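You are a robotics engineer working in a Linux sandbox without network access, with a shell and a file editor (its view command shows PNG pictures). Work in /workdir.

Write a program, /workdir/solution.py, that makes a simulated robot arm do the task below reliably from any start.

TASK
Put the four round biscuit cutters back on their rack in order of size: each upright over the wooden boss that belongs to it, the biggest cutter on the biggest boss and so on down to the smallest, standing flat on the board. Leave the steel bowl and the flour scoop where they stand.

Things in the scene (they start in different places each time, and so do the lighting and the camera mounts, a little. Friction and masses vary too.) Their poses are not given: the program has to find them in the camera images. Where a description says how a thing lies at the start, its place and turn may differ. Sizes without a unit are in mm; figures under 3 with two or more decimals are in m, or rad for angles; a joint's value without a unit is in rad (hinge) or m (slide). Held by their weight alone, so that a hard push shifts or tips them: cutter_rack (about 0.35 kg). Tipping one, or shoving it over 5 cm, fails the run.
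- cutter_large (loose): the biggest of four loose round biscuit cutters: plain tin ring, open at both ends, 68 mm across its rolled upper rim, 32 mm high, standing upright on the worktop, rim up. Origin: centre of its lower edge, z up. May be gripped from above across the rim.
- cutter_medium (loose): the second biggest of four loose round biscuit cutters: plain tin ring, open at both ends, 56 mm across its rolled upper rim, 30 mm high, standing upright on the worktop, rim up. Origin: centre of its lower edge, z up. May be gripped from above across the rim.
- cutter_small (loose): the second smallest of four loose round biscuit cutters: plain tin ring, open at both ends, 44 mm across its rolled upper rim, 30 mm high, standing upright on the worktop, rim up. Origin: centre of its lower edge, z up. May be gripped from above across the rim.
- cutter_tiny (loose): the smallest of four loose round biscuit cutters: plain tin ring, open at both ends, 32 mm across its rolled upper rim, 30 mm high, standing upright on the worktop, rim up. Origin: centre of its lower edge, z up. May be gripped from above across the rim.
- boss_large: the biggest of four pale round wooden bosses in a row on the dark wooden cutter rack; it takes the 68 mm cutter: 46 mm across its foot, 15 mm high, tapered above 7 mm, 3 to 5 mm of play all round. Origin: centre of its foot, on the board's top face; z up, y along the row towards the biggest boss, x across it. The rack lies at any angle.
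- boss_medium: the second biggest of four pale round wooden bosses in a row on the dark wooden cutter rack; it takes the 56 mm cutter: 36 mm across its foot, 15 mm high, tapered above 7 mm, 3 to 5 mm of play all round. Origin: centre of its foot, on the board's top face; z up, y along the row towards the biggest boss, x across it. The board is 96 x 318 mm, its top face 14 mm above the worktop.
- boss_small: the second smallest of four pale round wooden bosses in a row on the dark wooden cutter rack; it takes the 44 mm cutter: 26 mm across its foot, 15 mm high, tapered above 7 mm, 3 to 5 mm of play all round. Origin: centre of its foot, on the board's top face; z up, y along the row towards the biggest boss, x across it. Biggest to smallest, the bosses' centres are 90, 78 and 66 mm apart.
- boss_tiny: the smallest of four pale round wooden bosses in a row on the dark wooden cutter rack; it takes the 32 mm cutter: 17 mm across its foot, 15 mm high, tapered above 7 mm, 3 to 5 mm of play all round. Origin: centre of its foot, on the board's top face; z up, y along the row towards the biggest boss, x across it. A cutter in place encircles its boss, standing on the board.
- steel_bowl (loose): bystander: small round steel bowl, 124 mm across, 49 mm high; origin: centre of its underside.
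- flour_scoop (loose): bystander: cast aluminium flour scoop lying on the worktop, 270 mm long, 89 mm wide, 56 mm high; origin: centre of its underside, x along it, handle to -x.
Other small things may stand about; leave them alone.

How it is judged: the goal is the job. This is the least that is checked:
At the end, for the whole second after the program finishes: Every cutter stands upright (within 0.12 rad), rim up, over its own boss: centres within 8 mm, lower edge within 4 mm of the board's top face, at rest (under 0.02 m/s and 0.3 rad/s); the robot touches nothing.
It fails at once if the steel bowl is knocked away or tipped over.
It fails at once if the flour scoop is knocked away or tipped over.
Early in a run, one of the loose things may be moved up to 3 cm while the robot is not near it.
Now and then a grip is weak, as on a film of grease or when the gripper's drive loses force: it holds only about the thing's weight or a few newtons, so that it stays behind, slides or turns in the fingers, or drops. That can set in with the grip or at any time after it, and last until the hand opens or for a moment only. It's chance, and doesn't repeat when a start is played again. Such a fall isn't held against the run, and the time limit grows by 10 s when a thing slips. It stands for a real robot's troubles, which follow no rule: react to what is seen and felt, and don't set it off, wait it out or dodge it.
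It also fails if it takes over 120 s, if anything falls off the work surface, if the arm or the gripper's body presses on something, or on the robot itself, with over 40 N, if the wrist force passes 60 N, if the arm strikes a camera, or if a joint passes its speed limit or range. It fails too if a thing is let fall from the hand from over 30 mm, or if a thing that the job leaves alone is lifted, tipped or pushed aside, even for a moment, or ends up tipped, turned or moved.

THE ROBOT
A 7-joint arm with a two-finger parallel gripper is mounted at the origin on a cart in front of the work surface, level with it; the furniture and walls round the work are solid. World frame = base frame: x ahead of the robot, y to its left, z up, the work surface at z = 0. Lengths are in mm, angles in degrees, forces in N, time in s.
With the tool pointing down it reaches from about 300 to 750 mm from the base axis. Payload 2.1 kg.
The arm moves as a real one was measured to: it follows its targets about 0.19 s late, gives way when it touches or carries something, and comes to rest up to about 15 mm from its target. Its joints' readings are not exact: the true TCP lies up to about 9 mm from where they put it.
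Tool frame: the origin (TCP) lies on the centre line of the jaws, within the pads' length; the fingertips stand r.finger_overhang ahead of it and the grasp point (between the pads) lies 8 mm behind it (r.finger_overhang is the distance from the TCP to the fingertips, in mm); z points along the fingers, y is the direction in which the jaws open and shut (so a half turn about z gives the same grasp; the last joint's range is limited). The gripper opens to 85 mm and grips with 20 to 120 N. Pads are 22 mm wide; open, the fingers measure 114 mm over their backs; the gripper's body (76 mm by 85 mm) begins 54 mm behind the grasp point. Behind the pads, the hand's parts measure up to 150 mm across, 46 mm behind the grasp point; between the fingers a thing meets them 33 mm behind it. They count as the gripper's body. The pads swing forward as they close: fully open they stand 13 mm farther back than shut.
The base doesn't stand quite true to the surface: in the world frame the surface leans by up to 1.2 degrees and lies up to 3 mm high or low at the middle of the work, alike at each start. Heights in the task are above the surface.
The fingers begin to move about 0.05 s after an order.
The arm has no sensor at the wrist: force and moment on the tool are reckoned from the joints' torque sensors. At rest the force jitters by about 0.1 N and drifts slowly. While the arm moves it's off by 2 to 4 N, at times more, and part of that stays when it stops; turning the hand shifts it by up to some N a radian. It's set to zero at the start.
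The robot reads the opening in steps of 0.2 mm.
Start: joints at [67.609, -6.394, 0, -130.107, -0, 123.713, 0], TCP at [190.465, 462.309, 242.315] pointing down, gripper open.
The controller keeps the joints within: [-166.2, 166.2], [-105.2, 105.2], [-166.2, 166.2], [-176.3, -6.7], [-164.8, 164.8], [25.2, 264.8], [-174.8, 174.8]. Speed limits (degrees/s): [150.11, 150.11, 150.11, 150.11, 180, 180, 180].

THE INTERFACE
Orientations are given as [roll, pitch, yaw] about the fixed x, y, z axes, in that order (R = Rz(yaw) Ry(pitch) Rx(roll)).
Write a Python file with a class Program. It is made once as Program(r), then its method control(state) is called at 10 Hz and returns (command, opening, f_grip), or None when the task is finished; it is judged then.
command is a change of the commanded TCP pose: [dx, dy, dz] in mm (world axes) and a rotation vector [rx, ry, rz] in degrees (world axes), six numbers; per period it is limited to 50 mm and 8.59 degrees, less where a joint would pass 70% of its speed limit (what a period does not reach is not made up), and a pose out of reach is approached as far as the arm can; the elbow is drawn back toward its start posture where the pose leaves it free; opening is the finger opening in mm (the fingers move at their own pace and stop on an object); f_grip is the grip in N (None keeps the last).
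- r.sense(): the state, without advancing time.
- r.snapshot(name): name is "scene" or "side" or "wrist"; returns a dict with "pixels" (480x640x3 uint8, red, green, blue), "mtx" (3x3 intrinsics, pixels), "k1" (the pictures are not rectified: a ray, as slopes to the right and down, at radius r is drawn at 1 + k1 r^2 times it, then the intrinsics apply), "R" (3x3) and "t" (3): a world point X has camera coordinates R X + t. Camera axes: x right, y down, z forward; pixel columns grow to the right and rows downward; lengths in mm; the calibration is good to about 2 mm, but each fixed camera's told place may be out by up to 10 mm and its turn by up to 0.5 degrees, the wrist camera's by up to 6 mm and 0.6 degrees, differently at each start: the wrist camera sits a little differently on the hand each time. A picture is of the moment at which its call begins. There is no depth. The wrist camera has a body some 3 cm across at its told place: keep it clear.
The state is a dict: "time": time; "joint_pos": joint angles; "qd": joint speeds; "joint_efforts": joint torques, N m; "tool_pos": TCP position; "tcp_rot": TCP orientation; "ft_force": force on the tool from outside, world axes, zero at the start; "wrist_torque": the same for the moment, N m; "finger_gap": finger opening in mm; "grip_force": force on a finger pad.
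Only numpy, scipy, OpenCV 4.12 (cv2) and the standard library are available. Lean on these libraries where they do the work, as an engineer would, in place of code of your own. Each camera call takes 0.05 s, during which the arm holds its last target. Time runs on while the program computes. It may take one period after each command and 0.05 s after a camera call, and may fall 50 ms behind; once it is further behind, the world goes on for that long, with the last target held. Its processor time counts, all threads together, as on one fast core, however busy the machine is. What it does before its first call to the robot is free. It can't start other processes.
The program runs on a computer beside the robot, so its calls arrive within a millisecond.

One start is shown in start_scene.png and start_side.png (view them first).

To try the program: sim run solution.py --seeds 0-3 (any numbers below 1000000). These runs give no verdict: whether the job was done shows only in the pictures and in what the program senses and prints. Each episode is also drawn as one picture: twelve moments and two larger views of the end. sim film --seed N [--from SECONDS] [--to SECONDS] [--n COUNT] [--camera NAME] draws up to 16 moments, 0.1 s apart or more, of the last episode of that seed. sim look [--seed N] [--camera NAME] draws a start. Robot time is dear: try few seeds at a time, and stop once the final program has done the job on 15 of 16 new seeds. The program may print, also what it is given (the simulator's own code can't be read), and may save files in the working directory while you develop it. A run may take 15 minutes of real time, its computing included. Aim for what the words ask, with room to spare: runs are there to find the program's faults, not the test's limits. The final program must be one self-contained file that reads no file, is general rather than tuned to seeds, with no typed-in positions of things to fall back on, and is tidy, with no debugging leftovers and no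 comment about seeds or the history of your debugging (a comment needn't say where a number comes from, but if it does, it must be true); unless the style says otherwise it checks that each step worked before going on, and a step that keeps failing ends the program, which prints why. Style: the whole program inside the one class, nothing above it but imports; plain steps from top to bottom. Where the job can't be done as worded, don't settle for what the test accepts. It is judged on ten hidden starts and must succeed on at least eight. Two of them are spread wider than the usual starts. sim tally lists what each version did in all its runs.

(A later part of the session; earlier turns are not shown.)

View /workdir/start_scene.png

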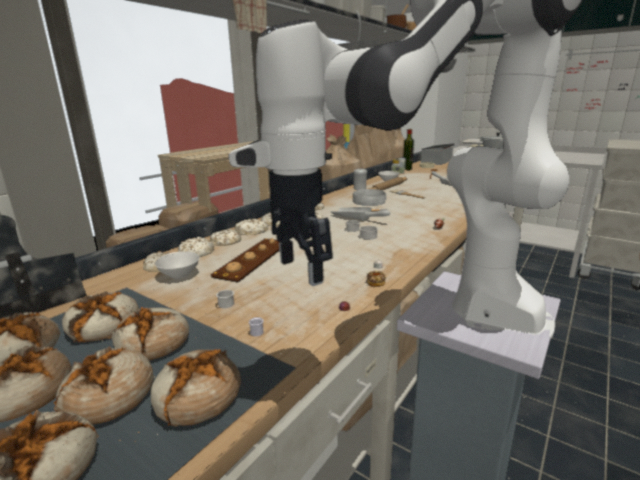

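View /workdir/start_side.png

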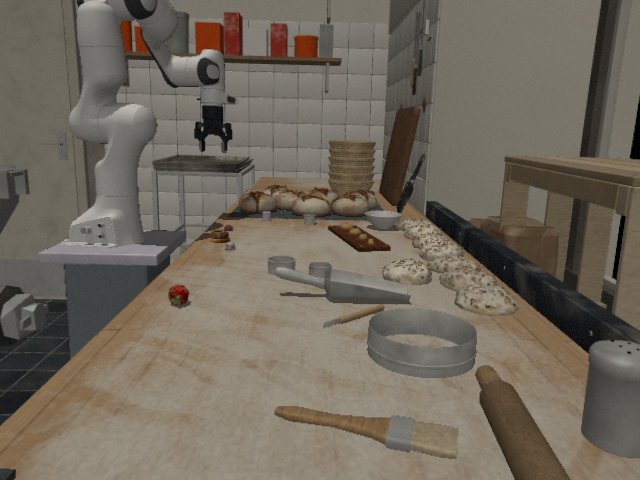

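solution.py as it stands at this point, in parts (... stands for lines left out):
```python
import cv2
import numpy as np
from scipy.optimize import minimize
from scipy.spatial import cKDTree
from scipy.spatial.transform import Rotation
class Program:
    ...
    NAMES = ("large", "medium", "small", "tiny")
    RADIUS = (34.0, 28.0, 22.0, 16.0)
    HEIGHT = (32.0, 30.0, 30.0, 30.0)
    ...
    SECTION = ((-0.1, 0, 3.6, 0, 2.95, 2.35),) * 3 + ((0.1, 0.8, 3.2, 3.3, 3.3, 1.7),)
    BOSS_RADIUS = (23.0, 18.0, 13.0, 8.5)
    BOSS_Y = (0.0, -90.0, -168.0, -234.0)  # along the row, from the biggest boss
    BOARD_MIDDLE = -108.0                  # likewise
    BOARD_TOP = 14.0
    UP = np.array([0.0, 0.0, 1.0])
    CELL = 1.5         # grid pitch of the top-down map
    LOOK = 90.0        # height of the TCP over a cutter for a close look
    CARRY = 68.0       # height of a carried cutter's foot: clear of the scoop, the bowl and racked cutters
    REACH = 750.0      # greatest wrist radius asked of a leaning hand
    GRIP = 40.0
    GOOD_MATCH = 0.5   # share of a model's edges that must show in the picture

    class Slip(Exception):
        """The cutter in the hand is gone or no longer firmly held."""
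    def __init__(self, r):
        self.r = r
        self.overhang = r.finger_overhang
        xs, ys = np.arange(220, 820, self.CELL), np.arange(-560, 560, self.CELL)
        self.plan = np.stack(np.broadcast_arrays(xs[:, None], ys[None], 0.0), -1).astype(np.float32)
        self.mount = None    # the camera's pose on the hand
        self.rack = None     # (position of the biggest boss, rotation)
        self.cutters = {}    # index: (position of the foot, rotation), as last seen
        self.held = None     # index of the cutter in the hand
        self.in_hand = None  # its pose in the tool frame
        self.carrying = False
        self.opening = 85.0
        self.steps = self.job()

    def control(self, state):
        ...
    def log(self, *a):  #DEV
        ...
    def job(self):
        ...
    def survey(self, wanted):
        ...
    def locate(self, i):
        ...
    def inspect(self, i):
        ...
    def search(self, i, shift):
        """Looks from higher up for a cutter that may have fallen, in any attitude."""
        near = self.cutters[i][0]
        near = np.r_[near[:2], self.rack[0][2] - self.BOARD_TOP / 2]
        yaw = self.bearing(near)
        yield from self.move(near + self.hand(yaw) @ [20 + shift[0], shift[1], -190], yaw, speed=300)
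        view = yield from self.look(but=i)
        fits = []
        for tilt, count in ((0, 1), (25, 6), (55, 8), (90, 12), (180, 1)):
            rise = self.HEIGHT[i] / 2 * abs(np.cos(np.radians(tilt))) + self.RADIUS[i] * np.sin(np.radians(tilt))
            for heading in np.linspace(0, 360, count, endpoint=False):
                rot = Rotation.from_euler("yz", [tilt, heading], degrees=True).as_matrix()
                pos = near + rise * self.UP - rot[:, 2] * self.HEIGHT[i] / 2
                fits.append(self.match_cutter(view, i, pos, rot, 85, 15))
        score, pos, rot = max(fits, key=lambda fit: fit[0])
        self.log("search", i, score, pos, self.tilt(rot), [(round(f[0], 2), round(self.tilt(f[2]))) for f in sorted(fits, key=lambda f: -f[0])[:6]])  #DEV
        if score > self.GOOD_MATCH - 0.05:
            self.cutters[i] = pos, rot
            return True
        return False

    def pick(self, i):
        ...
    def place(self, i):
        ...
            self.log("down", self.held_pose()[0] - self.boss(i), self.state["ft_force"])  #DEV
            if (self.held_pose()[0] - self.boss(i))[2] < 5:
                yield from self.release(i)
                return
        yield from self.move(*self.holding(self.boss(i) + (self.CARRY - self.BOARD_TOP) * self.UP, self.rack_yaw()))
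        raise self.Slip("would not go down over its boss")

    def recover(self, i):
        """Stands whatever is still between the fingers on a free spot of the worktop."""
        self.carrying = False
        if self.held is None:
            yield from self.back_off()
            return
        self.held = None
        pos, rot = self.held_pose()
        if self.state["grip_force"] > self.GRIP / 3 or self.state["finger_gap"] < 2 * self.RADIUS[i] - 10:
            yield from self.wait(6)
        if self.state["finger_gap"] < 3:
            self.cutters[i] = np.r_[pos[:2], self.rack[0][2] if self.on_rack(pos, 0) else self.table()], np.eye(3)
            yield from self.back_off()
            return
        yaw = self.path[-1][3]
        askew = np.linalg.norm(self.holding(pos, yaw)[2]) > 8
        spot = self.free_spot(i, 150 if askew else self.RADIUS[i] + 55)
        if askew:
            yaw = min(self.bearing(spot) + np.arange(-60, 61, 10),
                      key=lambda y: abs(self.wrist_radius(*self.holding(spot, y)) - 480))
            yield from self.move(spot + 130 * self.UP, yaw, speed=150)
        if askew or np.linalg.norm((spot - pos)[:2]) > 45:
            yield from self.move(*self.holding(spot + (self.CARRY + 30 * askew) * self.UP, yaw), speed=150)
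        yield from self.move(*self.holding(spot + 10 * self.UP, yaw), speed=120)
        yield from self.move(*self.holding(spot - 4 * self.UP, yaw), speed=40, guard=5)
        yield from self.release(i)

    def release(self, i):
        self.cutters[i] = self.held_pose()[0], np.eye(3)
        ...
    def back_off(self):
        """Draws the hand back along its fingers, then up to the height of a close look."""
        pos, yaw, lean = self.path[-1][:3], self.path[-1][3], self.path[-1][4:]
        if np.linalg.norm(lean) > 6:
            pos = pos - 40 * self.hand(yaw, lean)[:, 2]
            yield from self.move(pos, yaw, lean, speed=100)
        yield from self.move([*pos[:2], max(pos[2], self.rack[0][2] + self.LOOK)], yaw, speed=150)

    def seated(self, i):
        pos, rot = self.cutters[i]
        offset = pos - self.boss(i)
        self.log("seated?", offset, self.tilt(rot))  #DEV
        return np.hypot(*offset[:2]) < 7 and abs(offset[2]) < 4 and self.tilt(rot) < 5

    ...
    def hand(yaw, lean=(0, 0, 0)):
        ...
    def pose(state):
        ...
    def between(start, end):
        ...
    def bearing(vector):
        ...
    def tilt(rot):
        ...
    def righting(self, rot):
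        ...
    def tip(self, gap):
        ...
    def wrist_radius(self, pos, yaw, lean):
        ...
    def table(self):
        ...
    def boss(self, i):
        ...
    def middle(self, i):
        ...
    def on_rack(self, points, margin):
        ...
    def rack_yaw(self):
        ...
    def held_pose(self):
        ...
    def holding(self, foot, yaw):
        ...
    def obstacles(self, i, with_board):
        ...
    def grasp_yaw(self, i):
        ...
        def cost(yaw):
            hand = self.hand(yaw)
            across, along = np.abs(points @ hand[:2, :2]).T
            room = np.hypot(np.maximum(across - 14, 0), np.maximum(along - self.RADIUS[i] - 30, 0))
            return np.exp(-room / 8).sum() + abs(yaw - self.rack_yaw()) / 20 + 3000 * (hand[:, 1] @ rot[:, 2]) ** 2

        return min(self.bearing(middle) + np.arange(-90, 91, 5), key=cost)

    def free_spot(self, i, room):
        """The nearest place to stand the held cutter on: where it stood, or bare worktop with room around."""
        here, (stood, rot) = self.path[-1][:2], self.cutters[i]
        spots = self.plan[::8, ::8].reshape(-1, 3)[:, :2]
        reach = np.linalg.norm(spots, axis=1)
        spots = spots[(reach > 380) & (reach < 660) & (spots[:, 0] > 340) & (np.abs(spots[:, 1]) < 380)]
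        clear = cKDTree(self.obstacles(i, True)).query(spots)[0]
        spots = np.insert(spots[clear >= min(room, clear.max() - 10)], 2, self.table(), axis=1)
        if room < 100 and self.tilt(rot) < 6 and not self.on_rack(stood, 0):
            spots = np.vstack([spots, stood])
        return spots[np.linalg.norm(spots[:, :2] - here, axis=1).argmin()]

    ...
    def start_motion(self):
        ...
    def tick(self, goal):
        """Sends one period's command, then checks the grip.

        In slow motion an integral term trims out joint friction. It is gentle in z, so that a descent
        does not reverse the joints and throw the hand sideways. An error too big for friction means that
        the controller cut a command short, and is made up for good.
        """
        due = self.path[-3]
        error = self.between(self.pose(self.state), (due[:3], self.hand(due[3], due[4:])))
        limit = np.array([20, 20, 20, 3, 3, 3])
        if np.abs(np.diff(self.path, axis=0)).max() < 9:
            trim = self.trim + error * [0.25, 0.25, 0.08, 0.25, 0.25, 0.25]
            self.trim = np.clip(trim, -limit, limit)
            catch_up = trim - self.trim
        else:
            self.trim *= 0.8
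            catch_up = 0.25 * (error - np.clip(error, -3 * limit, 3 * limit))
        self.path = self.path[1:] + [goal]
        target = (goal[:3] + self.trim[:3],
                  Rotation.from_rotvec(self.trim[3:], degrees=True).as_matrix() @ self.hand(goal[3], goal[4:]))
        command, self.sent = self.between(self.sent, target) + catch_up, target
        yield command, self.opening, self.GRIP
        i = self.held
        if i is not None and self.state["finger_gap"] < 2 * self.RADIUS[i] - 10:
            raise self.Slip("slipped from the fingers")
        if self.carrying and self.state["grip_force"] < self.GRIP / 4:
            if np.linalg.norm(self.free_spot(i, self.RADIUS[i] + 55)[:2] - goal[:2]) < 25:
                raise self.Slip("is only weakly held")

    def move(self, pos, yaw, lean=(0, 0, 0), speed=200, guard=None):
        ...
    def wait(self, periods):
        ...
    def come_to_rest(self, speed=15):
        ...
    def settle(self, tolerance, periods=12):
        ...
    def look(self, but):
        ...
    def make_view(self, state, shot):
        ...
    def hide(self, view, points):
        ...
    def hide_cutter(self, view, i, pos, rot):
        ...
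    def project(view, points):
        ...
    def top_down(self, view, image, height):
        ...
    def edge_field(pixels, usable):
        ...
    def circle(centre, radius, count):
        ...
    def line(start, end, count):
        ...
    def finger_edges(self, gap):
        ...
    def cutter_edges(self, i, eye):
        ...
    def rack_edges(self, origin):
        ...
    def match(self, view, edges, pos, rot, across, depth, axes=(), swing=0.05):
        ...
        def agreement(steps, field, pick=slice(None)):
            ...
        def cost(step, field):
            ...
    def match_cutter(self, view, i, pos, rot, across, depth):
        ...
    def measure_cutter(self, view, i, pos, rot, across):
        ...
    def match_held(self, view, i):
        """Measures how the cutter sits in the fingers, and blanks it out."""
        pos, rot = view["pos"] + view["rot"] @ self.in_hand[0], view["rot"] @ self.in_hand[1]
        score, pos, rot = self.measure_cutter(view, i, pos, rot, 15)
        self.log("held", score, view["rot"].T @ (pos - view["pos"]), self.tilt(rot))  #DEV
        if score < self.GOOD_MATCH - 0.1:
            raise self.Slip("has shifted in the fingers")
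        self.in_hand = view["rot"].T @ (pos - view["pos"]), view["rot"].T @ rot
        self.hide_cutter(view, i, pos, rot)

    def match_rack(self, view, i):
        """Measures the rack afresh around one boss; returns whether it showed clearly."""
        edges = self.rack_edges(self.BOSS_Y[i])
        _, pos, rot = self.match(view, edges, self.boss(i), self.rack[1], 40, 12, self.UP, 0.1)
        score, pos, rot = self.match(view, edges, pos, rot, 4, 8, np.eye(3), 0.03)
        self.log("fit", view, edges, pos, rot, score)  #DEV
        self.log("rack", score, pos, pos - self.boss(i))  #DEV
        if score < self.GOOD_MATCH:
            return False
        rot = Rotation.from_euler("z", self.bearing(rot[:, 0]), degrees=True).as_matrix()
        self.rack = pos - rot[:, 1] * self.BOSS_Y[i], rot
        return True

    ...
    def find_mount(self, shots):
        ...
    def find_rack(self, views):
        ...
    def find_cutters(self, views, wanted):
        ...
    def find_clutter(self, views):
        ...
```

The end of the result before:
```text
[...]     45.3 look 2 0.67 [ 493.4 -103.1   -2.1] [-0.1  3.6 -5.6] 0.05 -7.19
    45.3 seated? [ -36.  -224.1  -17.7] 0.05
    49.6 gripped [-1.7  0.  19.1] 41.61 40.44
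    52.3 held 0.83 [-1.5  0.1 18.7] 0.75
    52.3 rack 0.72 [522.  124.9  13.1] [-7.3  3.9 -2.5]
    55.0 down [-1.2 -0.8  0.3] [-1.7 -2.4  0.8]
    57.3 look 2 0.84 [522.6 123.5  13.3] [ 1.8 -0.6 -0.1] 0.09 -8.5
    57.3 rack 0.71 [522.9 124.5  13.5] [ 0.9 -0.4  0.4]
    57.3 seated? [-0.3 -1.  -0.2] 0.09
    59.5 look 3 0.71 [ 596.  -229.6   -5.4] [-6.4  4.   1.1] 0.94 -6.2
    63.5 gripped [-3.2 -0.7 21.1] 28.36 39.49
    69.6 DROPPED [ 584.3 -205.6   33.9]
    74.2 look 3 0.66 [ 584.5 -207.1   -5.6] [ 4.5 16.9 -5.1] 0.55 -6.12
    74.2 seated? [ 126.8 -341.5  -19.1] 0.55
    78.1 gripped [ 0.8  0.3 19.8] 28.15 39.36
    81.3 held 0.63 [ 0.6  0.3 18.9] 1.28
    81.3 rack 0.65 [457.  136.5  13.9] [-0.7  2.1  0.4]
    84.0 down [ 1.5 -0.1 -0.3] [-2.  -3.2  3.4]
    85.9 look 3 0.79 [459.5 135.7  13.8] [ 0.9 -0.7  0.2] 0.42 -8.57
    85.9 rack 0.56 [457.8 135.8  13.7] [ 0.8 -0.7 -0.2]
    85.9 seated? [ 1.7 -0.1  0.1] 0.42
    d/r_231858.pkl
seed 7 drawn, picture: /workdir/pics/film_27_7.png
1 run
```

```bash
cd /workdir; python3 - <<'E'
s=open('solution.py').read()
a=s.index("    def recover"); b=s.index("        yaw = self.path[-1][3]\n        askew")
s=s[:a]+'''    def recover(self, i):
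        """Leaves the hand empty and raised, having put down whatever is still between the fingers."""
        self.carrying = False
        if self.held is not None and not self.lost():
            try:
                yield from self.set_down(i)
                return
            except self.Slip:
                print(f"The {self.NAMES[i]} cutter fell before it could be set down.")
        if self.held is not None:
            self.held = None
            pos = self.held_pose()[0]
            pos[2] = self.table() + self.BOARD_TOP * self.on_rack(pos, 0)
            self.cutters[i] = pos, np.eye(3)
            yield from self.wait(7)
            if self.state["finger_gap"] > 1.5:
                yield from self.set_down(i)
                return
        yield from self.back_off()

    def set_down(self, i):
        """Stands the held cutter on a free spot of the worktop."""
        pos = self.held_pose()[0]
'''+s[b:]
s=s.replace('''        i = self.held
        if i is not None and self.state["finger_gap"] < 2 * self.RADIUS[i] - 10:
''','''        if self.held is not None and self.lost():
''').replace("self.free_spot(i, self.RADIUS[i] + 55)[:2] - goal[:2]) < 25","self.free_spot(self.held)[:2] - goal[:2]) < 25")
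s=s.replace("self.free_spot(i, 150 if askew else self.RADIUS[i] + 55)","self.free_spot(i, askew)")
s=s.replace("def free_spot(self, i, room):","def free_spot(self, i, leaning=False):").replace('''        here, (stood, rot) = self.path[-1][:2], self.cutters[i]
''','''        here, (stood, rot) = self.path[-1][:2], self.cutters[i]
        room = 150 if leaning else self.RADIUS[i] + 55
''').replace("if room < 100 and self.tilt(rot)","if not leaning and self.tilt(rot)")
s=s.replace('''    def seated(self, i):''','''    def lost(self):
        return self.state["finger_gap"] < 2 * self.RADIUS[self.held] - 10

    def seated(self, i):''')
s=s.replace("((0, 1), (25, 6), (55, 8), (90, 12), (180, 1))","((0, 1), (25, 6), (50, 6), (90, 18), (180, 1))")
s=s.replace('''        if score < self.GOOD_MATCH:
            return False
        rot = Rotation''','''        if score < self.GOOD_MATCH - 0.1:
            return False
        rot = Rotation''')
s=s.replace("CARRY = 68.0 ","CARRY = 74.0 ")
s=s.replace('''        self.cutters = {}    # index''','''        self.outward = None  # the direction of the row that leads away from the robot
        self.clutter = None  # points on the outlines of everything else
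        self.cutters = {}    # index''')
open('full.py','w').write(s)
E
cat > mk.sh <<'E'
grep -v '#DEV' full.py | cat -s > solution.py; sed -i '0,/^class Program/s//\nclass Program/' solution.py
cat full.py wrap.py > dev.py
E
sh mk.sh; python3 -m pyflakes solution.py 2>&1 | head; awk 'length>120' solution.py; sed -n 1,290p solution.py
```

```text
import cv2
import numpy as np
from scipy.optimize import minimize
from scipy.spatial import cKDTree
from scipy.spatial.transform import Rotation


class Program:
    """Puts four biscuit cutters over their bosses, guided by the wrist camera.

    Things are located by matching models of their edges to the pictures. The steps are generators that
    yield one command per period. Units are mm, degrees and N; index i runs from the biggest cutter down.
    """

    NAMES = ("large", "medium", "small", "tiny")
    RADIUS = (34.0, 28.0, 22.0, 16.0)
    HEIGHT = (32.0, 30.0, 30.0, 30.0)
    # Measured in pictures: inset and drop of the rim's outer edge, the same of its inner edge,
    # and the insets of the foot's inner and outer edges.
    SECTION = ((-0.1, 0, 3.6, 0, 2.95, 2.35),) * 3 + ((0.1, 0.8, 3.2, 3.3, 3.3, 1.7),)
    BOSS_RADIUS = (23.0, 18.0, 13.0, 8.5)
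    BOSS_Y = (0.0, -90.0, -168.0, -234.0)  # along the row, from the biggest boss
    BOARD_MIDDLE = -108.0                  # likewise
    BOARD_TOP = 14.0
    UP = np.array([0.0, 0.0, 1.0])
    CELL = 1.5         # grid pitch of the top-down map
    LOOK = 90.0        # height of the TCP over a cutter for a close look
    CARRY = 74.0       # height of a carried cutter's foot: clear of the scoop, the bowl and racked cutters
    REACH = 750.0      # greatest wrist radius asked of a leaning hand
    GRIP = 40.0
    GOOD_MATCH = 0.5   # share of a model's edges that must show in the picture

    class Slip(Exception):
        """The cutter in the hand is gone or no longer firmly held."""

    def __init__(self, r):
        self.r = r
        self.overhang = r.finger_overhang
        xs, ys = np.arange(220, 820, self.CELL), np.arange(-560, 560, self.CELL)
        self.plan = np.stack(np.broadcast_arrays(xs[:, None], ys[None], 0.0), -1).astype(np.float32)
        self.mount = None    # the camera's pose on the hand
        self.rack = None     # (position of the biggest boss, rotation)
        self.outward = None  # the direction of the row that leads away from the robot
        self.clutter = None  # points on the outlines of everything else
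        self.cutters = {}    # index: (position of the foot, rotation), as last seen
        self.held = None     # index of the cutter in the hand
        self.in_hand = None  # its pose in the tool frame
        self.carrying = False
        self.opening = 85.0
        self.steps = self.job()

    def control(self, state):
        self.state = state
        try:
            return next(self.steps, None)
        except RuntimeError as reason:
            print("Stopped:", reason)
            return None

    # ------------------------------------------------------------------ the job

    def job(self):
        self.start_motion()
        yield from self.survey(range(4))
        # Far end first, so that the bosses under the camera are still bare.
        for i in sorted(range(4), key=lambda k: -self.boss(k) @ self.hand(self.rack_yaw())[:, 0]):
            yield from self.locate(i)
            for _ in range(5):
                try:
                    yield from self.pick(i)
                    yield from self.place(i)
                except self.Slip as what:
                    print(f"The {self.NAMES[i]} cutter {what}; trying again.")
                    yield from self.recover(i)
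                yield from self.locate(i)
                if self.seated(i):
                    break
            else:
                raise RuntimeError(f"the {self.NAMES[i]} cutter would not go on its boss")
        print("All four cutters are on their bosses.")

    def survey(self, wanted):
        """Sweeps the camera over the worktop until the rack and the wanted cutters have been seen."""
        views = []
        for x, direction in ((425, 1), (540, -1), (350, 1)):
            shots = []
            for y in np.linspace(360, -390, 7)[::direction]:
                yield from self.move([x, y, 380], 0, speed=400)
                yield from self.come_to_rest(100)
                shots.append((self.r.sense(), self.r.snapshot("wrist")))
            self.mount = self.mount or self.find_mount(shots)
            views += [self.make_view(*shot) for shot in shots]
            self.rack = self.rack or self.find_rack(views)
            if self.rack:
                self.find_cutters(views, [i for i in wanted if i not in self.cutters])
                if len(self.cutters) == 4:
                    self.clutter = self.find_clutter(views)
                    return
        missing = [f"{self.NAMES[i]} cutter" for i in wanted if i not in self.cutters] if self.rack else ["rack"]
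        raise RuntimeError("cannot find the " + ", ".join(missing))

    def locate(self, i):
        """Measures a cutter's pose from close by, searching ever wider if it is not where it was."""
        self.opening = 85.0
        if (yield from self.inspect(i)):
            return
        for shift in ([0, 0], [40, 50], [40, -50]):
            if (yield from self.search(i, shift)) and (yield from self.inspect(i)):
                return
        del self.cutters[i]
        yield from self.survey([i])
        if not (yield from self.inspect(i)):
            raise RuntimeError(f"the {self.NAMES[i]} cutter does not show clearly from close by")

    def inspect(self, i):
        """Looks down on a cutter until it shows clearly, right below the hand."""
        for shift in ([0, 0], [25, 30], [25, -30]):
            pos, rot = self.cutters[i]
            yaw = self.rack_yaw() if self.on_rack(pos, 0) else self.grasp_yaw(i)
            yield from self.move(self.middle(i) + self.hand(yaw) @ [*shift, 15 - self.LOOK], yaw, speed=400)
            view = yield from self.look(but=i)
            score, seen, rot = self.measure_cutter(view, i, pos, rot, 45)
            if score < self.GOOD_MATCH - 0.15:
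                return False
            if score > self.GOOD_MATCH:
                self.cutters[i] = seen, rot
                if self.on_rack(seen, 40):
                    self.hide_cutter(view, i, seen, rot)
                    self.match_rack(view, i)
                if np.linalg.norm(seen - pos) < 20:
                    return True
        return False

    def search(self, i, shift):
        """Looks from higher up for a cutter that may have fallen, in any attitude."""
        near = self.cutters[i][0]
        near = np.r_[near[:2], self.rack[0][2] - self.BOARD_TOP / 2]
        yaw = self.bearing(near)
        yield from self.move(near + self.hand(yaw) @ [20 + shift[0], shift[1], -190], yaw, speed=300)
        view = yield from self.look(but=i)
        fits = []
        for tilt, count in ((0, 1), (25, 6), (50, 6), (90, 18), (180, 1)):
            rise = self.HEIGHT[i] / 2 * abs(np.cos(np.radians(tilt))) + self.RADIUS[i] * np.sin(np.radians(tilt))
            for heading in np.linspace(0, 360, count, endpoint=False):
                rot = Rotation.from_euler("yz", [tilt, heading], degrees=True).as_matrix()
                pos = near + rise * self.UP - rot[:, 2] * self.HEIGHT[i] / 2
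                fits.append(self.match_cutter(view, i, pos, rot, 85, 15))
        score, pos, rot = max(fits, key=lambda fit: fit[0])
        if score > self.GOOD_MATCH - 0.05:
            self.cutters[i] = pos, rot
            return True
        return False

    def pick(self, i):
        """Grips a cutter across its wall, leaning the hand if the cutter leans, and lifts it."""
        pos, rot = self.cutters[i]
        tilt, yaw, width = self.tilt(rot), self.grasp_yaw(i), 2 * self.RADIUS[i]
        lean = -self.righting(rot) * (0 if tilt < 6 else max(0.5, min(1, 30 / tilt)))
        while np.linalg.norm(lean) > 3 and self.wrist_radius(pos, yaw, lean) > self.REACH:
            lean *= 0.9
        if tilt - np.linalg.norm(lean) > 55:
            raise RuntimeError(f"the {self.NAMES[i]} cutter has fallen so that the hand cannot stand it up")
        back = -self.hand(yaw, lean)[:, 2]
        grasp = self.middle(i) + back * (self.tip(width) - (5 if tilt < 45 else 2))
        self.opening = min(85.0, width + 22)
        yield from self.move(grasp + back * (30 if tilt < 45 else 15 + self.RADIUS[i]), yaw, lean, speed=120)
        yield from self.settle(2.0)
        if (yield from self.move(grasp, yaw, lean, speed=35, guard=8)):
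            raise self.Slip("could not be reached")
        yield from self.settle(2.0, 5)
        self.opening = 0.0
        for _ in range(15):
            gap = self.state["finger_gap"]
            yield from self.wait(1)
            if gap < width + 3 and abs(gap - self.state["finger_gap"]) < 0.5:
                break
        tcp, hand = self.pose(self.state)
        if tilt < 6:
            rot = np.eye(3)
        self.in_hand = hand.T @ (pos - tcp) * [1, 0, 1], hand.T @ rot
        self.held, self.carrying = i, True
        lowest = pos[2] - self.RADIUS[i] * np.sin(np.radians(tilt))
        yield from self.move(grasp + (self.table() + self.CARRY - lowest) * self.UP, yaw, lean, speed=150)

    def place(self, i):
        """Carries the cutter over its boss, lines the two up in one picture and lowers it onto the board."""
        pos, yaw, lean = self.holding(self.boss(i), self.rack_yaw())
        if np.linalg.norm(lean) > (25 if self.wrist_radius(pos, yaw, lean) < self.REACH else 8):
            raise self.Slip("has to be stood up first")
        yield from self.move(*self.holding(self.boss(i) + (self.CARRY - self.BOARD_TOP) * self.UP, self.rack_yaw()),
                             speed=250)
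        self.carrying = False
        for _ in range(5):
            aim = self.boss(i)
            yield from self.move(*self.holding(aim + 36 * self.UP, self.rack_yaw()), speed=100)
            view = yield from self.look(but=i)
            self.match_held(view, i)
            if not self.match_rack(view, i) or np.linalg.norm(self.boss(i) - aim) > 15:
                continue
            yield from self.move(*self.holding(self.boss(i) + 30 * self.UP, self.rack_yaw()), speed=30)
            yield from self.move(*self.holding(self.boss(i) - 3 * self.UP, self.rack_yaw()), speed=22, guard=6)
            if (self.held_pose()[0] - self.boss(i))[2] < 5:
                yield from self.release(i)
                return
        yield from self.move(*self.holding(self.boss(i) + (self.CARRY - self.BOARD_TOP) * self.UP, self.rack_yaw()))
        raise self.Slip("would not go down over its boss")

    def recover(self, i):
        """Leaves the hand empty and raised, having put down whatever is still between the fingers."""
        self.carrying = False
        if self.held is not None and not self.lost():
            try:
                yield from self.set_down(i)
                return
            except self.Slip:
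                print(f"The {self.NAMES[i]} cutter fell before it could be set down.")
        if self.held is not None:
            self.held = None
            pos = self.held_pose()[0]
            pos[2] = self.table() + self.BOARD_TOP * self.on_rack(pos, 0)
            self.cutters[i] = pos, np.eye(3)
            yield from self.wait(7)
            if self.state["finger_gap"] > 1.5:
                yield from self.set_down(i)
                return
        yield from self.back_off()

    def set_down(self, i):
        """Stands the held cutter on a free spot of the worktop."""
        pos = self.held_pose()[0]
        yaw = self.path[-1][3]
        askew = np.linalg.norm(self.holding(pos, yaw)[2]) > 8
        spot = self.free_spot(i, askew)
        if askew:
            yaw = min(self.bearing(spot) + np.arange(-60, 61, 10),
                      key=lambda y: abs(self.wrist_radius(*self.holding(spot, y)) - 480))
            yield from self.move(spot + 130 * self.UP, yaw, speed=150)
        if askew or np.linalg.norm((spot - pos)[:2]) > 45:
            yield from self.move(*self.holding(spot + (self.CARRY + 30 * askew) * self.UP, yaw), speed=150)
        yield from self.move(*self.holding(spot + 10 * self.UP, yaw), speed=120)
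        yield from self.move(*self.holding(spot - 4 * self.UP, yaw), speed=40, guard=5)
        yield from self.release(i)

    def release(self, i):
        self.cutters[i] = self.held_pose()[0], np.eye(3)
        self.held = None
        self.opening = min(85.0, 2 * self.RADIUS[i] + 20)
        yield from self.wait(4)
        yield from self.back_off()

    def back_off(self):
        """Draws the hand back along its fingers, then up to the height of a close look."""
        pos, yaw, lean = self.path[-1][:3], self.path[-1][3], self.path[-1][4:]
        if np.linalg.norm(lean) > 6:
            pos = pos - 40 * self.hand(yaw, lean)[:, 2]
            yield from self.move(pos, yaw, lean, speed=100)
        yield from self.move([*pos[:2], max(pos[2], self.rack[0][2] + self.LOOK)], yaw, speed=150)

    def lost(self):
        return self.state["finger_gap"] < 2 * self.RADIUS[self.held] - 10

    def seated(self, i):
        pos, rot = self.cutters[i]
        offset = pos - self.boss(i)
        return np.hypot(*offset[:2]) < 7 and abs(offset[2]) < 4 and self.tilt(rot) < 5

    # ------------------------------------------------------------------ geometry and planning

    @staticmethod
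    def hand(yaw, lean=(0, 0, 0)):
        """Rotation of the hand when pointing down at a yaw and then leant by a rotation vector."""
        down = Rotation.from_euler("xz", [180, yaw], degrees=True)
        return (Rotation.from_rotvec(lean, degrees=True) * down).as_matrix()

    @staticmethod
    def pose(state):
        return np.array(state["tool_pos"]), Rotation.from_euler("xyz", state["tcp_rot"], degrees=True).as_matrix()

    @staticmethod
    def between(start, end):
        """The shift and rotation vector that lead from one pose to another."""
        return np.r_[end[0] - start[0], Rotation.from_matrix(end[1] @ start[1].T).as_rotvec(degrees=True)]

    @staticmethod
    def bearing(vector):
        return np.degrees(np.arctan2(vector[1], vector[0]))

    @staticmethod
    def tilt(rot):
        return np.degrees(np.arccos(np.clip(rot[2, 2], -1, 1)))
```

```bash
cd /workdir; python3 - <<'E'
s=open('full.py').read()
s=s.replace('''raise RuntimeError(f"the {self.NAMES[i]} cutter has fallen so that the hand cannot stand it up")''','''raise self.Slip("seems to lie so that the hand cannot stand it up")''')
s=s.replace("class Slip(Exception):\n        \"\"\"The cutter in the hand is gone or no longer firmly held.\"\"\"","class Setback(Exception):\n        \"\"\"An attempt at a cutter has gone wrong and must be begun again.\"\"\"").replace("self.Slip","self.Setback")
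s=s.replace("self.rack[0][2] - self.BOARD_TOP / 2]","self.table() + self.BOARD_TOP / 2]")
open('full.py','w').write(s)
E
sh mk.sh; sim run solution.py --seeds 100-105
```

```text
seed 100: ran (62.27 s, 2.92 s of it while the program computed)
  peaks (forces smoothed over 0.04 s; joint_speed as a share of its limit): {'wrist_N': 6.55, 'joint_speed': 0.49}
  printed:
    All four cutters are on their bosses.
seed 101: ran (60.19 s, 2.24 s of it while the program computed)
  peaks (forces smoothed over 0.04 s; joint_speed as a share of its limit): {'wrist_N': 7.43, 'joint_speed': 0.36}
  printed:
    All four cutters are on their bosses.
seed 102: ran (62.6 s, 2.85 s of it while the program computed)
  peaks (forces smoothed over 0.04 s; joint_speed as a share of its limit): {'wrist_N': 6.47, 'joint_speed': 0.53}
  printed:
    All four cutters are on their bosses.
seed 103: ran (63.13 s, 2.42 s of it while the program computed)
  peaks (forces smoothed over 0.04 s; joint_speed as a share of its limit): {'wrist_N': 8.86, 'joint_speed': 0.43}
  printed:
    All four cutters are on their bosses.
seed 104: ran (70.23 s, 3.13 s of it while the program computed)
  peaks (forces smoothed over 0.04 s; joint_speed as a share of its limit): {'wrist_N': 8.9, 'joint_speed': 0.53}
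  printed:
    The medium cutter is only weakly held; trying again.
    All four cutters are on their bosses.
seed 105: ran (65.9 s, 2.75 s of it while the program computed)
  peaks (forces smoothed over 0.04 s; joint_speed as a share of its limit): {'wrist_N': 9.08, 'joint_speed': 0.56}
  printed:
    All four cutters are on their bosses.
seed 100 drawn, picture: /workdir/pics/film_33_100.png
seed 101 drawn, picture: /workdir/pics/film_33_101.png
seed 102 drawn, picture: /workdir/pics/film_33_102.png
seed 103 drawn, picture: /workdir/pics/film_33_103.png
seed 104 drawn, picture: /workdir/pics/film_33_104.png
seed 105 drawn, picture: /workdir/pics/film_33_105.png
6 run
```

```bash
cd /workdir; cat > ends.py <<'E'
import cv2,numpy as np,glob,sys
o=[]
for s in sys.argv[1:]:
    f=sorted(glob.glob('pics/film_*_%s.png'%s),key=lambda f:int(f.split('_')[1]))[-1]; im=cv2.imread(f)
    w=cv2.resize(im[675:,:600],(400,300),interpolation=cv2.INTER_AREA); sd=cv2.resize(im[675+160:675+330,600+150:600+450],(530,300),interpolation=cv2.INTER_CUBIC)
    sd=(255*(sd/255.)**.7).astype('u1'); x=np.hstack([w,sd]); cv2.putText(x,s,(410,25),0,.8,(0,255,0),2); o.append(x)
if len(o)%2:o.append(0*o[0])
cv2.imwrite('m0.png',np.vstack([np.hstack(o[k:k+2]) for k in range(0,len(o),2)]))
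E
python3 ends.py 100 101 102 103 104 105
```

View /workdir/m0.png

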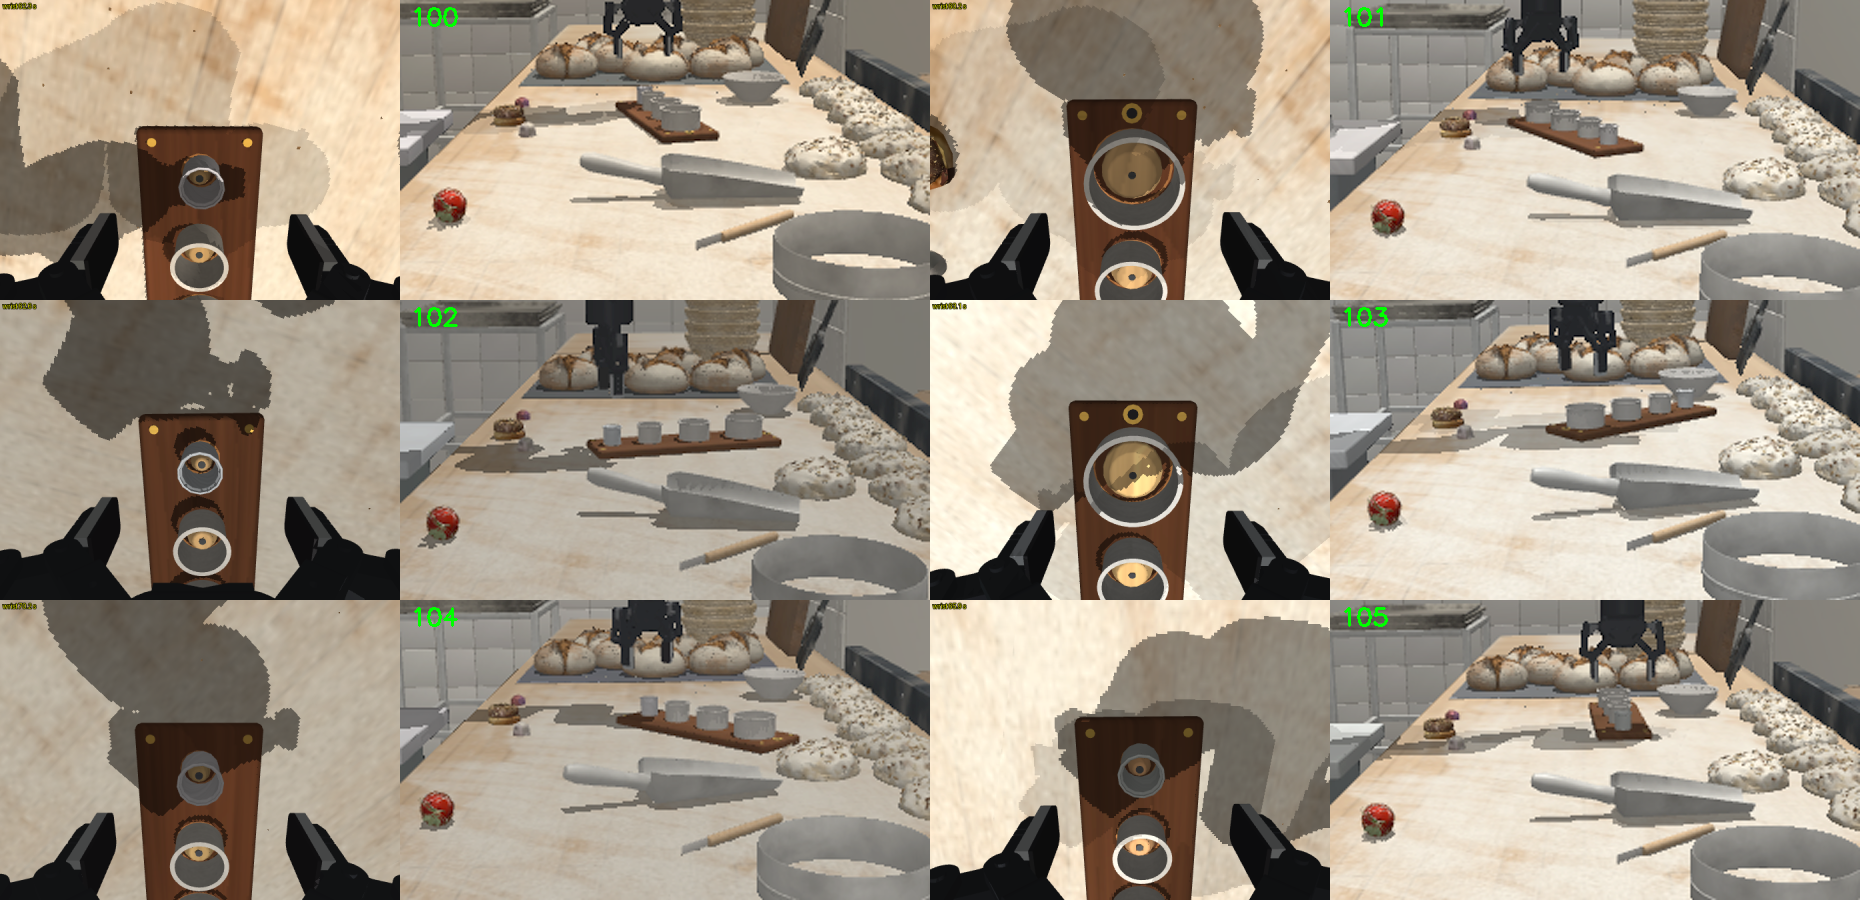

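```bash
cd /workdir; sim run solution.py --seeds 106-110 | grep -v drawn; sim run solution.py --seeds 111-115 | grep -v drawn; python3 ends.py $(seq 106 115)
```

View /workdir/m0.png

```text
seed 106: ran (66.66 s, 2.61 s of it while the program computed)
  peaks (forces smoothed over 0.04 s; joint_speed as a share of its limit): {'wrist_N': 6.51, 'joint_speed': 0.53}
  printed:
    All four cutters are on their bosses.
seed 107: ran (74.39 s, 3.24 s of it while the program computed)
  peaks (forces smoothed over 0.04 s; joint_speed as a share of its limit): {'wrist_N': 7.86, 'joint_speed': 0.34}
  printed:
    The small cutter is only weakly held; trying again.
    The small cutter is only weakly held; trying again.
    All four cutters are on their bosses.
seed 108: ran (62.14 s, 3.29 s of it while the program computed)
  peaks (forces smoothed over 0.04 s; joint_speed as a share of its limit): {'wrist_N': 7.05, 'joint_speed': 0.28}
  printed:
    All four cutters are on their bosses.
seed 109: ran (59.69 s, 2.64 s of it while the program computed)
  peaks (forces smoothed over 0.04 s; joint_speed as a share of its limit): {'wrist_N': 7.1, 'joint_speed': 0.56}
  printed:
    All four cutters are on their bosses.
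seed 110: ran (62.59 s, 2.34 s of it while the program computed)
  peaks (forces smoothed over 0.04 s; joint_speed as a share of its limit): {'wrist_N': 6.0, 'joint_speed': 0.4}
  printed:
    All four cutters are on their bosses.
5 run
seed 111: ran (72.18 s, 3.03 s of it while the program computed)
  peaks (forces smoothed over 0.04 s; joint_speed as a share of its limit): {'wrist_N': 7.04, 'joint_speed': 0.39}
  printed:
    The tiny cutter is only weakly held; trying again.
    All four cutters are on their bosses.
seed 112: ran (68.3 s, 2.5 s of it while the program computed)
  peaks (forces smoothed over 0.04 s; joint_speed as a share of its limit): {'wrist_N': 7.15, 'joint_speed': 0.49}
  printed:
    The tiny cutter is only weakly held; trying again.
    All four cutters are on their bosses.
seed 113: ran (66.65 s, 2.65 s of it while the program computed)
  peaks (forces smoothed over 0.04 s; joint_speed as a share of its limit): {'wrist_N': 7.59, 'joint_speed': 0.49}
  printed:
    All four cutters are on their bosses.
seed 114: ran (63.79 s, 2.39 s of it while the program computed)
  peaks (forces smoothed over 0.04 s; joint_speed as a share of its limit): {'wrist_N': 8.08, 'joint_speed': 0.3}
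  printed:
    All four cutters are on their bosses.
seed 115: ran (61.19 s, 2.24 s of it while the program computed)
  peaks (forces smoothed over 0.04 s; joint_speed as a share of its limit): {'wrist_N': 7.93, 'joint_speed': 0.42}
  printed:
    All four cutters are on their bosses.
5 run
```

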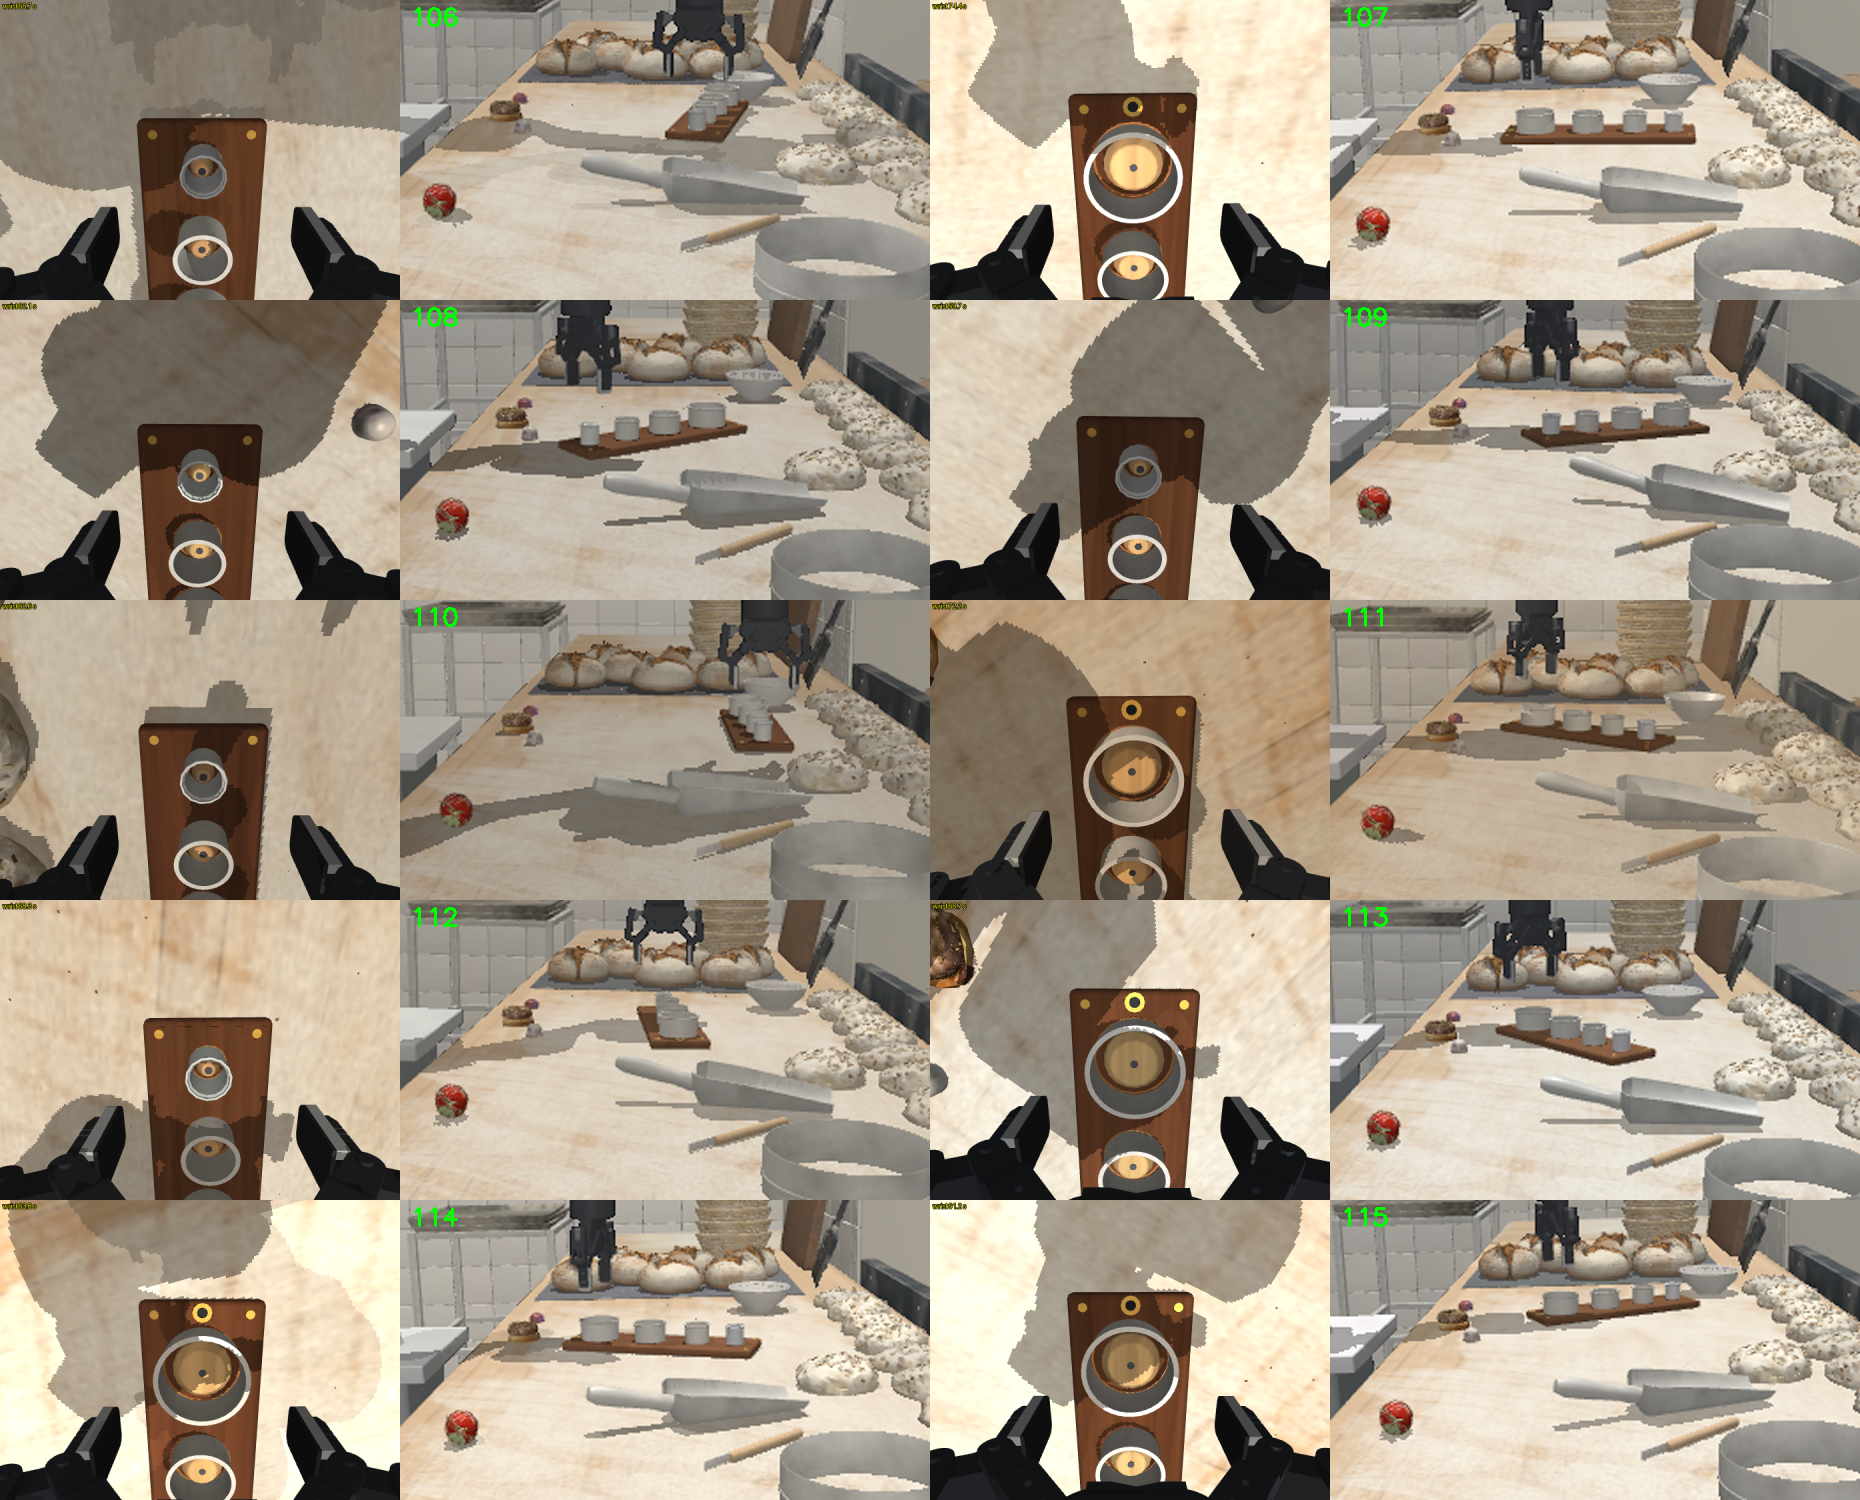

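```bash
cd /workdir; for s in $(seq 100 139); do f=$(sim look --seed $s --camera side | awk '{print $2}'); g=$(sim look --seed $s --camera wrist | awk '{print $2}'); python3 - <<E
import cv2,numpy as np
a=cv2.imread('$f').astype(float); t=np.median(a[340:400,180:330].reshape(-1,3),0)
w=cv2.imread('$g').astype(float); u=np.median(w[20:150,20:140].reshape(-1,3),0); m=np.median(w[270:310,60:200].reshape(-1,3),0)
print($s,'side table r/b %.2f'%(t[2]/t[0]),'wrist wood r/b %.2f r/g %.2f'%(u[2]/u[0],u[2]/u[1]),'mat r/b %.2f'%(m[2]/m[0]))
E
done; python3 - <<'E'
import cv2,glob,numpy as np
im=cv2.imread(glob.glob('pics/film_*_111.png')[0])[675:,:600].astype(float)
for y,x in [(335,300),(310,300),(195,300),(270,228),(260,320),(100,450)]: p=im[y-1:y+2,x-1:x+2].mean((0,1)); print(p.round(),round(p[2]/p[0],2))
E
```

```text
100 side table r/b 1.28 wrist wood r/b 1.40 r/g 1.09 mat r/b 1.03
101 side table r/b 1.24 wrist wood r/b 1.35 r/g 1.07 mat r/b 0.94
102 side table r/b 1.22 wrist wood r/b 1.37 r/g 1.09 mat r/b 0.97
103 side table r/b 1.18 wrist wood r/b 1.30 r/g 1.07 mat r/b 0.91
104 side table r/b 1.19 wrist wood r/b 1.36 r/g 1.08 mat r/b 0.92
105 side table r/b 1.23 wrist wood r/b 1.35 r/g 1.08 mat r/b 0.95
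106 side table r/b 1.22 wrist wood r/b 1.33 r/g 1.07 mat r/b 0.97
107 side table r/b 1.23 wrist wood r/b 1.37 r/g 1.08 mat r/b 0.93
108 side table r/b 1.21 wrist wood r/b 1.35 r/g 1.07 mat r/b 0.96
109 side table r/b 1.22 wrist wood r/b 1.31 r/g 1.07 mat r/b 0.94
110 side table r/b 1.25 wrist wood r/b 1.38 r/g 1.08 mat r/b 1.01
111 side table r/b 1.35 wrist wood r/b 1.51 r/g 1.11 mat r/b 1.05
112 side table r/b 1.26 wrist wood r/b 1.38 r/g 1.08 mat r/b 1.00
113 side table r/b 1.20 wrist wood r/b 1.32 r/g 1.07 mat r/b 0.95
114 side table r/b 1.25 wrist wood r/b 1.38 r/g 1.08 mat r/b 0.95
115 side table r/b 1.23 wrist wood r/b 1.35 r/g 1.07 mat r/b 0.96
116 side table r/b 1.24 wrist wood r/b 1.37 r/g 1.09 mat r/b 0.98
117 side table r/b 1.22 wrist wood r/b 1.39 r/g 1.13 mat r/b 0.98
118 side table r/b 1.21 wrist wood r/b 1.36 r/g 1.08 mat r/b 0.95
119 side table r/b 1.21 wrist wood r/b 1.31 r/g 1.07 mat r/b 0.94
120 side table r/b 1.21 wrist wood r/b 1.36 r/g 1.08 mat r/b 0.95
121 side table r/b 1.21 wrist wood r/b 1.39 r/g 1.13 mat r/b 0.91
122 side table r/b 1.26 wrist wood r/b 1.44 r/g 1.10 mat r/b 0.96
123 side table r/b 1.21 wrist wood r/b 1.41 r/g 1.09 mat r/b 0.95
124 side table r/b 1.24 wrist wood r/b 1.40 r/g 1.09 mat r/b 0.99
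125 side table r/b 1.28 wrist wood r/b 1.41 r/g 1.08 mat r/b 1.02
126 side table r/b 1.23 wrist wood r/b 1.38 r/g 1.08 mat r/b 0.95
127 side table r/b 1.19 wrist wood r/b 1.31 r/g 1.07 mat r/b 0.88
128 side table r/b 1.20 wrist wood r/b 1.32 r/g 1.07 mat r/b 0.95
129 side table r/b 1.23 wrist wood r/b 1.41 r/g 1.09 mat r/b 0.97
130 side table r/b 1.16 wrist wood r/b 1.28 r/g 1.07 mat r/b 0.92
131 side table r/b 1.26 wrist wood r/b 1.45 r/g 1.10 mat r/b 0.99
132 side table r/b 1.28 wrist wood r/b 1.39 r/g 1.08 mat r/b 0.98
133 side table r/b 1.24 wrist wood r/b 1.42 r/g 1.10 mat r/b 0.99
134 side table r/b 1.29 wrist wood r/b 1.45 r/g 1.10 mat r/b 1.03
135 side table r/b 1.33 wrist wood r/b 1.48 r/g 1.10 mat r/b 1.03
136 side table r/b 1.21 wrist wood r/b 1.36 r/g 1.08 mat r/b 0.94
137 side table r/b 1.26 wrist wood r/b 1.37 r/g 1.08 mat r/b 1.01
138 side table r/b 1.24 wrist wood r/b 1.37 r/g 1.08 mat r/b 0.96
139 side table r/b 1.24 wrist wood r/b 1.46 r/g 1.14 mat r/b 0.95
[157. 181. 198.] 1.26
[118. 136. 149.] 1.26
[128. 148. 162.] 1.26
[27. 43. 68.] 2.53
[ 93. 154. 209.] 2.24
[134. 165. 190.] 1.42
```

```bash
cd /workdir; grep -n -i -E "seed|debug|DEV|self\.log|open\(|pickle" solution.py; wc -l solution.py; grep -n "#" solution.py | grep -v -- "-----" | cut -c1-150; sim tally | tail -30
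```

```text
734 solution.py
18:    # Measured in pictures: inset and drop of the rim's outer edge, the same of its inner edge,
19:    # and the insets of the foot's inner and outer edges.
22:    BOSS_Y = (0.0, -90.0, -168.0, -234.0)  # along the row, from the biggest boss
23:    BOARD_MIDDLE = -108.0                  # likewise
26:    CELL = 1.5         # grid pitch of the top-down map
27:    LOOK = 90.0        # height of the TCP over a cutter for a close look
28:    CARRY = 74.0       # height of a carried cutter's foot: clear of the scoop, the bowl and racked cutters
29:    REACH = 750.0      # greatest wrist radius asked of a leaning hand
31:    GOOD_MATCH = 0.5   # share of a model's edges that must show in the picture
41:        self.mount = None    # the camera's pose on the hand
42:        self.rack = None     # (position of the biggest boss, rotation)
43:        self.outward = None  # the direction of the row that leads away from the robot
44:        self.clutter = None  # points on the outlines of everything else
45:        self.cutters = {}    # index: (position of the foot, rotation), as last seen
46:        self.held = None     # index of the cutter in the hand
47:        self.in_hand = None  # its pose in the tool frame
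65:        # Far end first, so that the bosses under the camera are still bare.
373:        self.path = [np.r_[self.sent[0], self.state["tcp_rot"][2], 0, 0, 0]] * 4  # latest goals: position, yaw, lean
617:        # Seen end-on from below, both circles can settle on any one round edge, which proves nothing.
versions 1-3: 6 runs
version 4, dev.py: 1 runs, on seeds 0; peak wrist force 14 N, highest fall 0 mm, largest shift of a thing to be left alone 0 mm
version 5, dev.py: 1 runs, on seeds 3; peak wrist force 10 N, highest fall 0 mm, largest shift of a thing to be left alone 0 mm
version 6, dev.py: 3 runs, on seeds 0-2; peak wrist force 8 N, highest fall 3 mm, largest shift of a thing to be left alone 0 mm
version 7, dev.py: 4 runs, on seeds 4-7; peak wrist force 2 N, highest fall 0 mm, largest shift of a thing to be left alone 0 mm
version 8, dev.py: 4 runs, on seeds 4-7; peak wrist force 9 N, highest fall 0 mm, largest shift of a thing to be left alone 0 mm
version 9, dev.py: 1 runs, on seeds 7; peak wrist force 12 N, highest fall 1 mm, largest shift of a thing to be left alone 0 mm
version 10, dev2.py: 2 runs, on seeds 5-6; peak wrist force 16 N, highest fall 11 mm, largest shift of a thing to be left alone 0 mm
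version 11, dev.py: 1 runs, on seeds 3; peak wrist force 3 N, highest fall 0 mm, largest shift of a thing to be left alone 0 mm
version 12, dev2.py: 2 runs, on seeds 5-6; peak wrist force 7 N, highest fall 6 mm, largest shift of a thing to be left alone 0 mm
version 13, dev2.py: 1 runs, on seeds 7; peak wrist force 6 N, highest fall 12 mm, largest shift of a thing to be left alone 0 mm
version 14, dev2.py: 1 runs, on seeds 7; peak wrist force 10 N, highest fall 21 mm, largest shift of a thing to be left alone 0 mm
version 15, solution.py as it stands: 16 runs, on seeds 100-115; peak wrist force 9 N, highest fall 0 mm, largest shift of a thing to be left alone 0 mm
```

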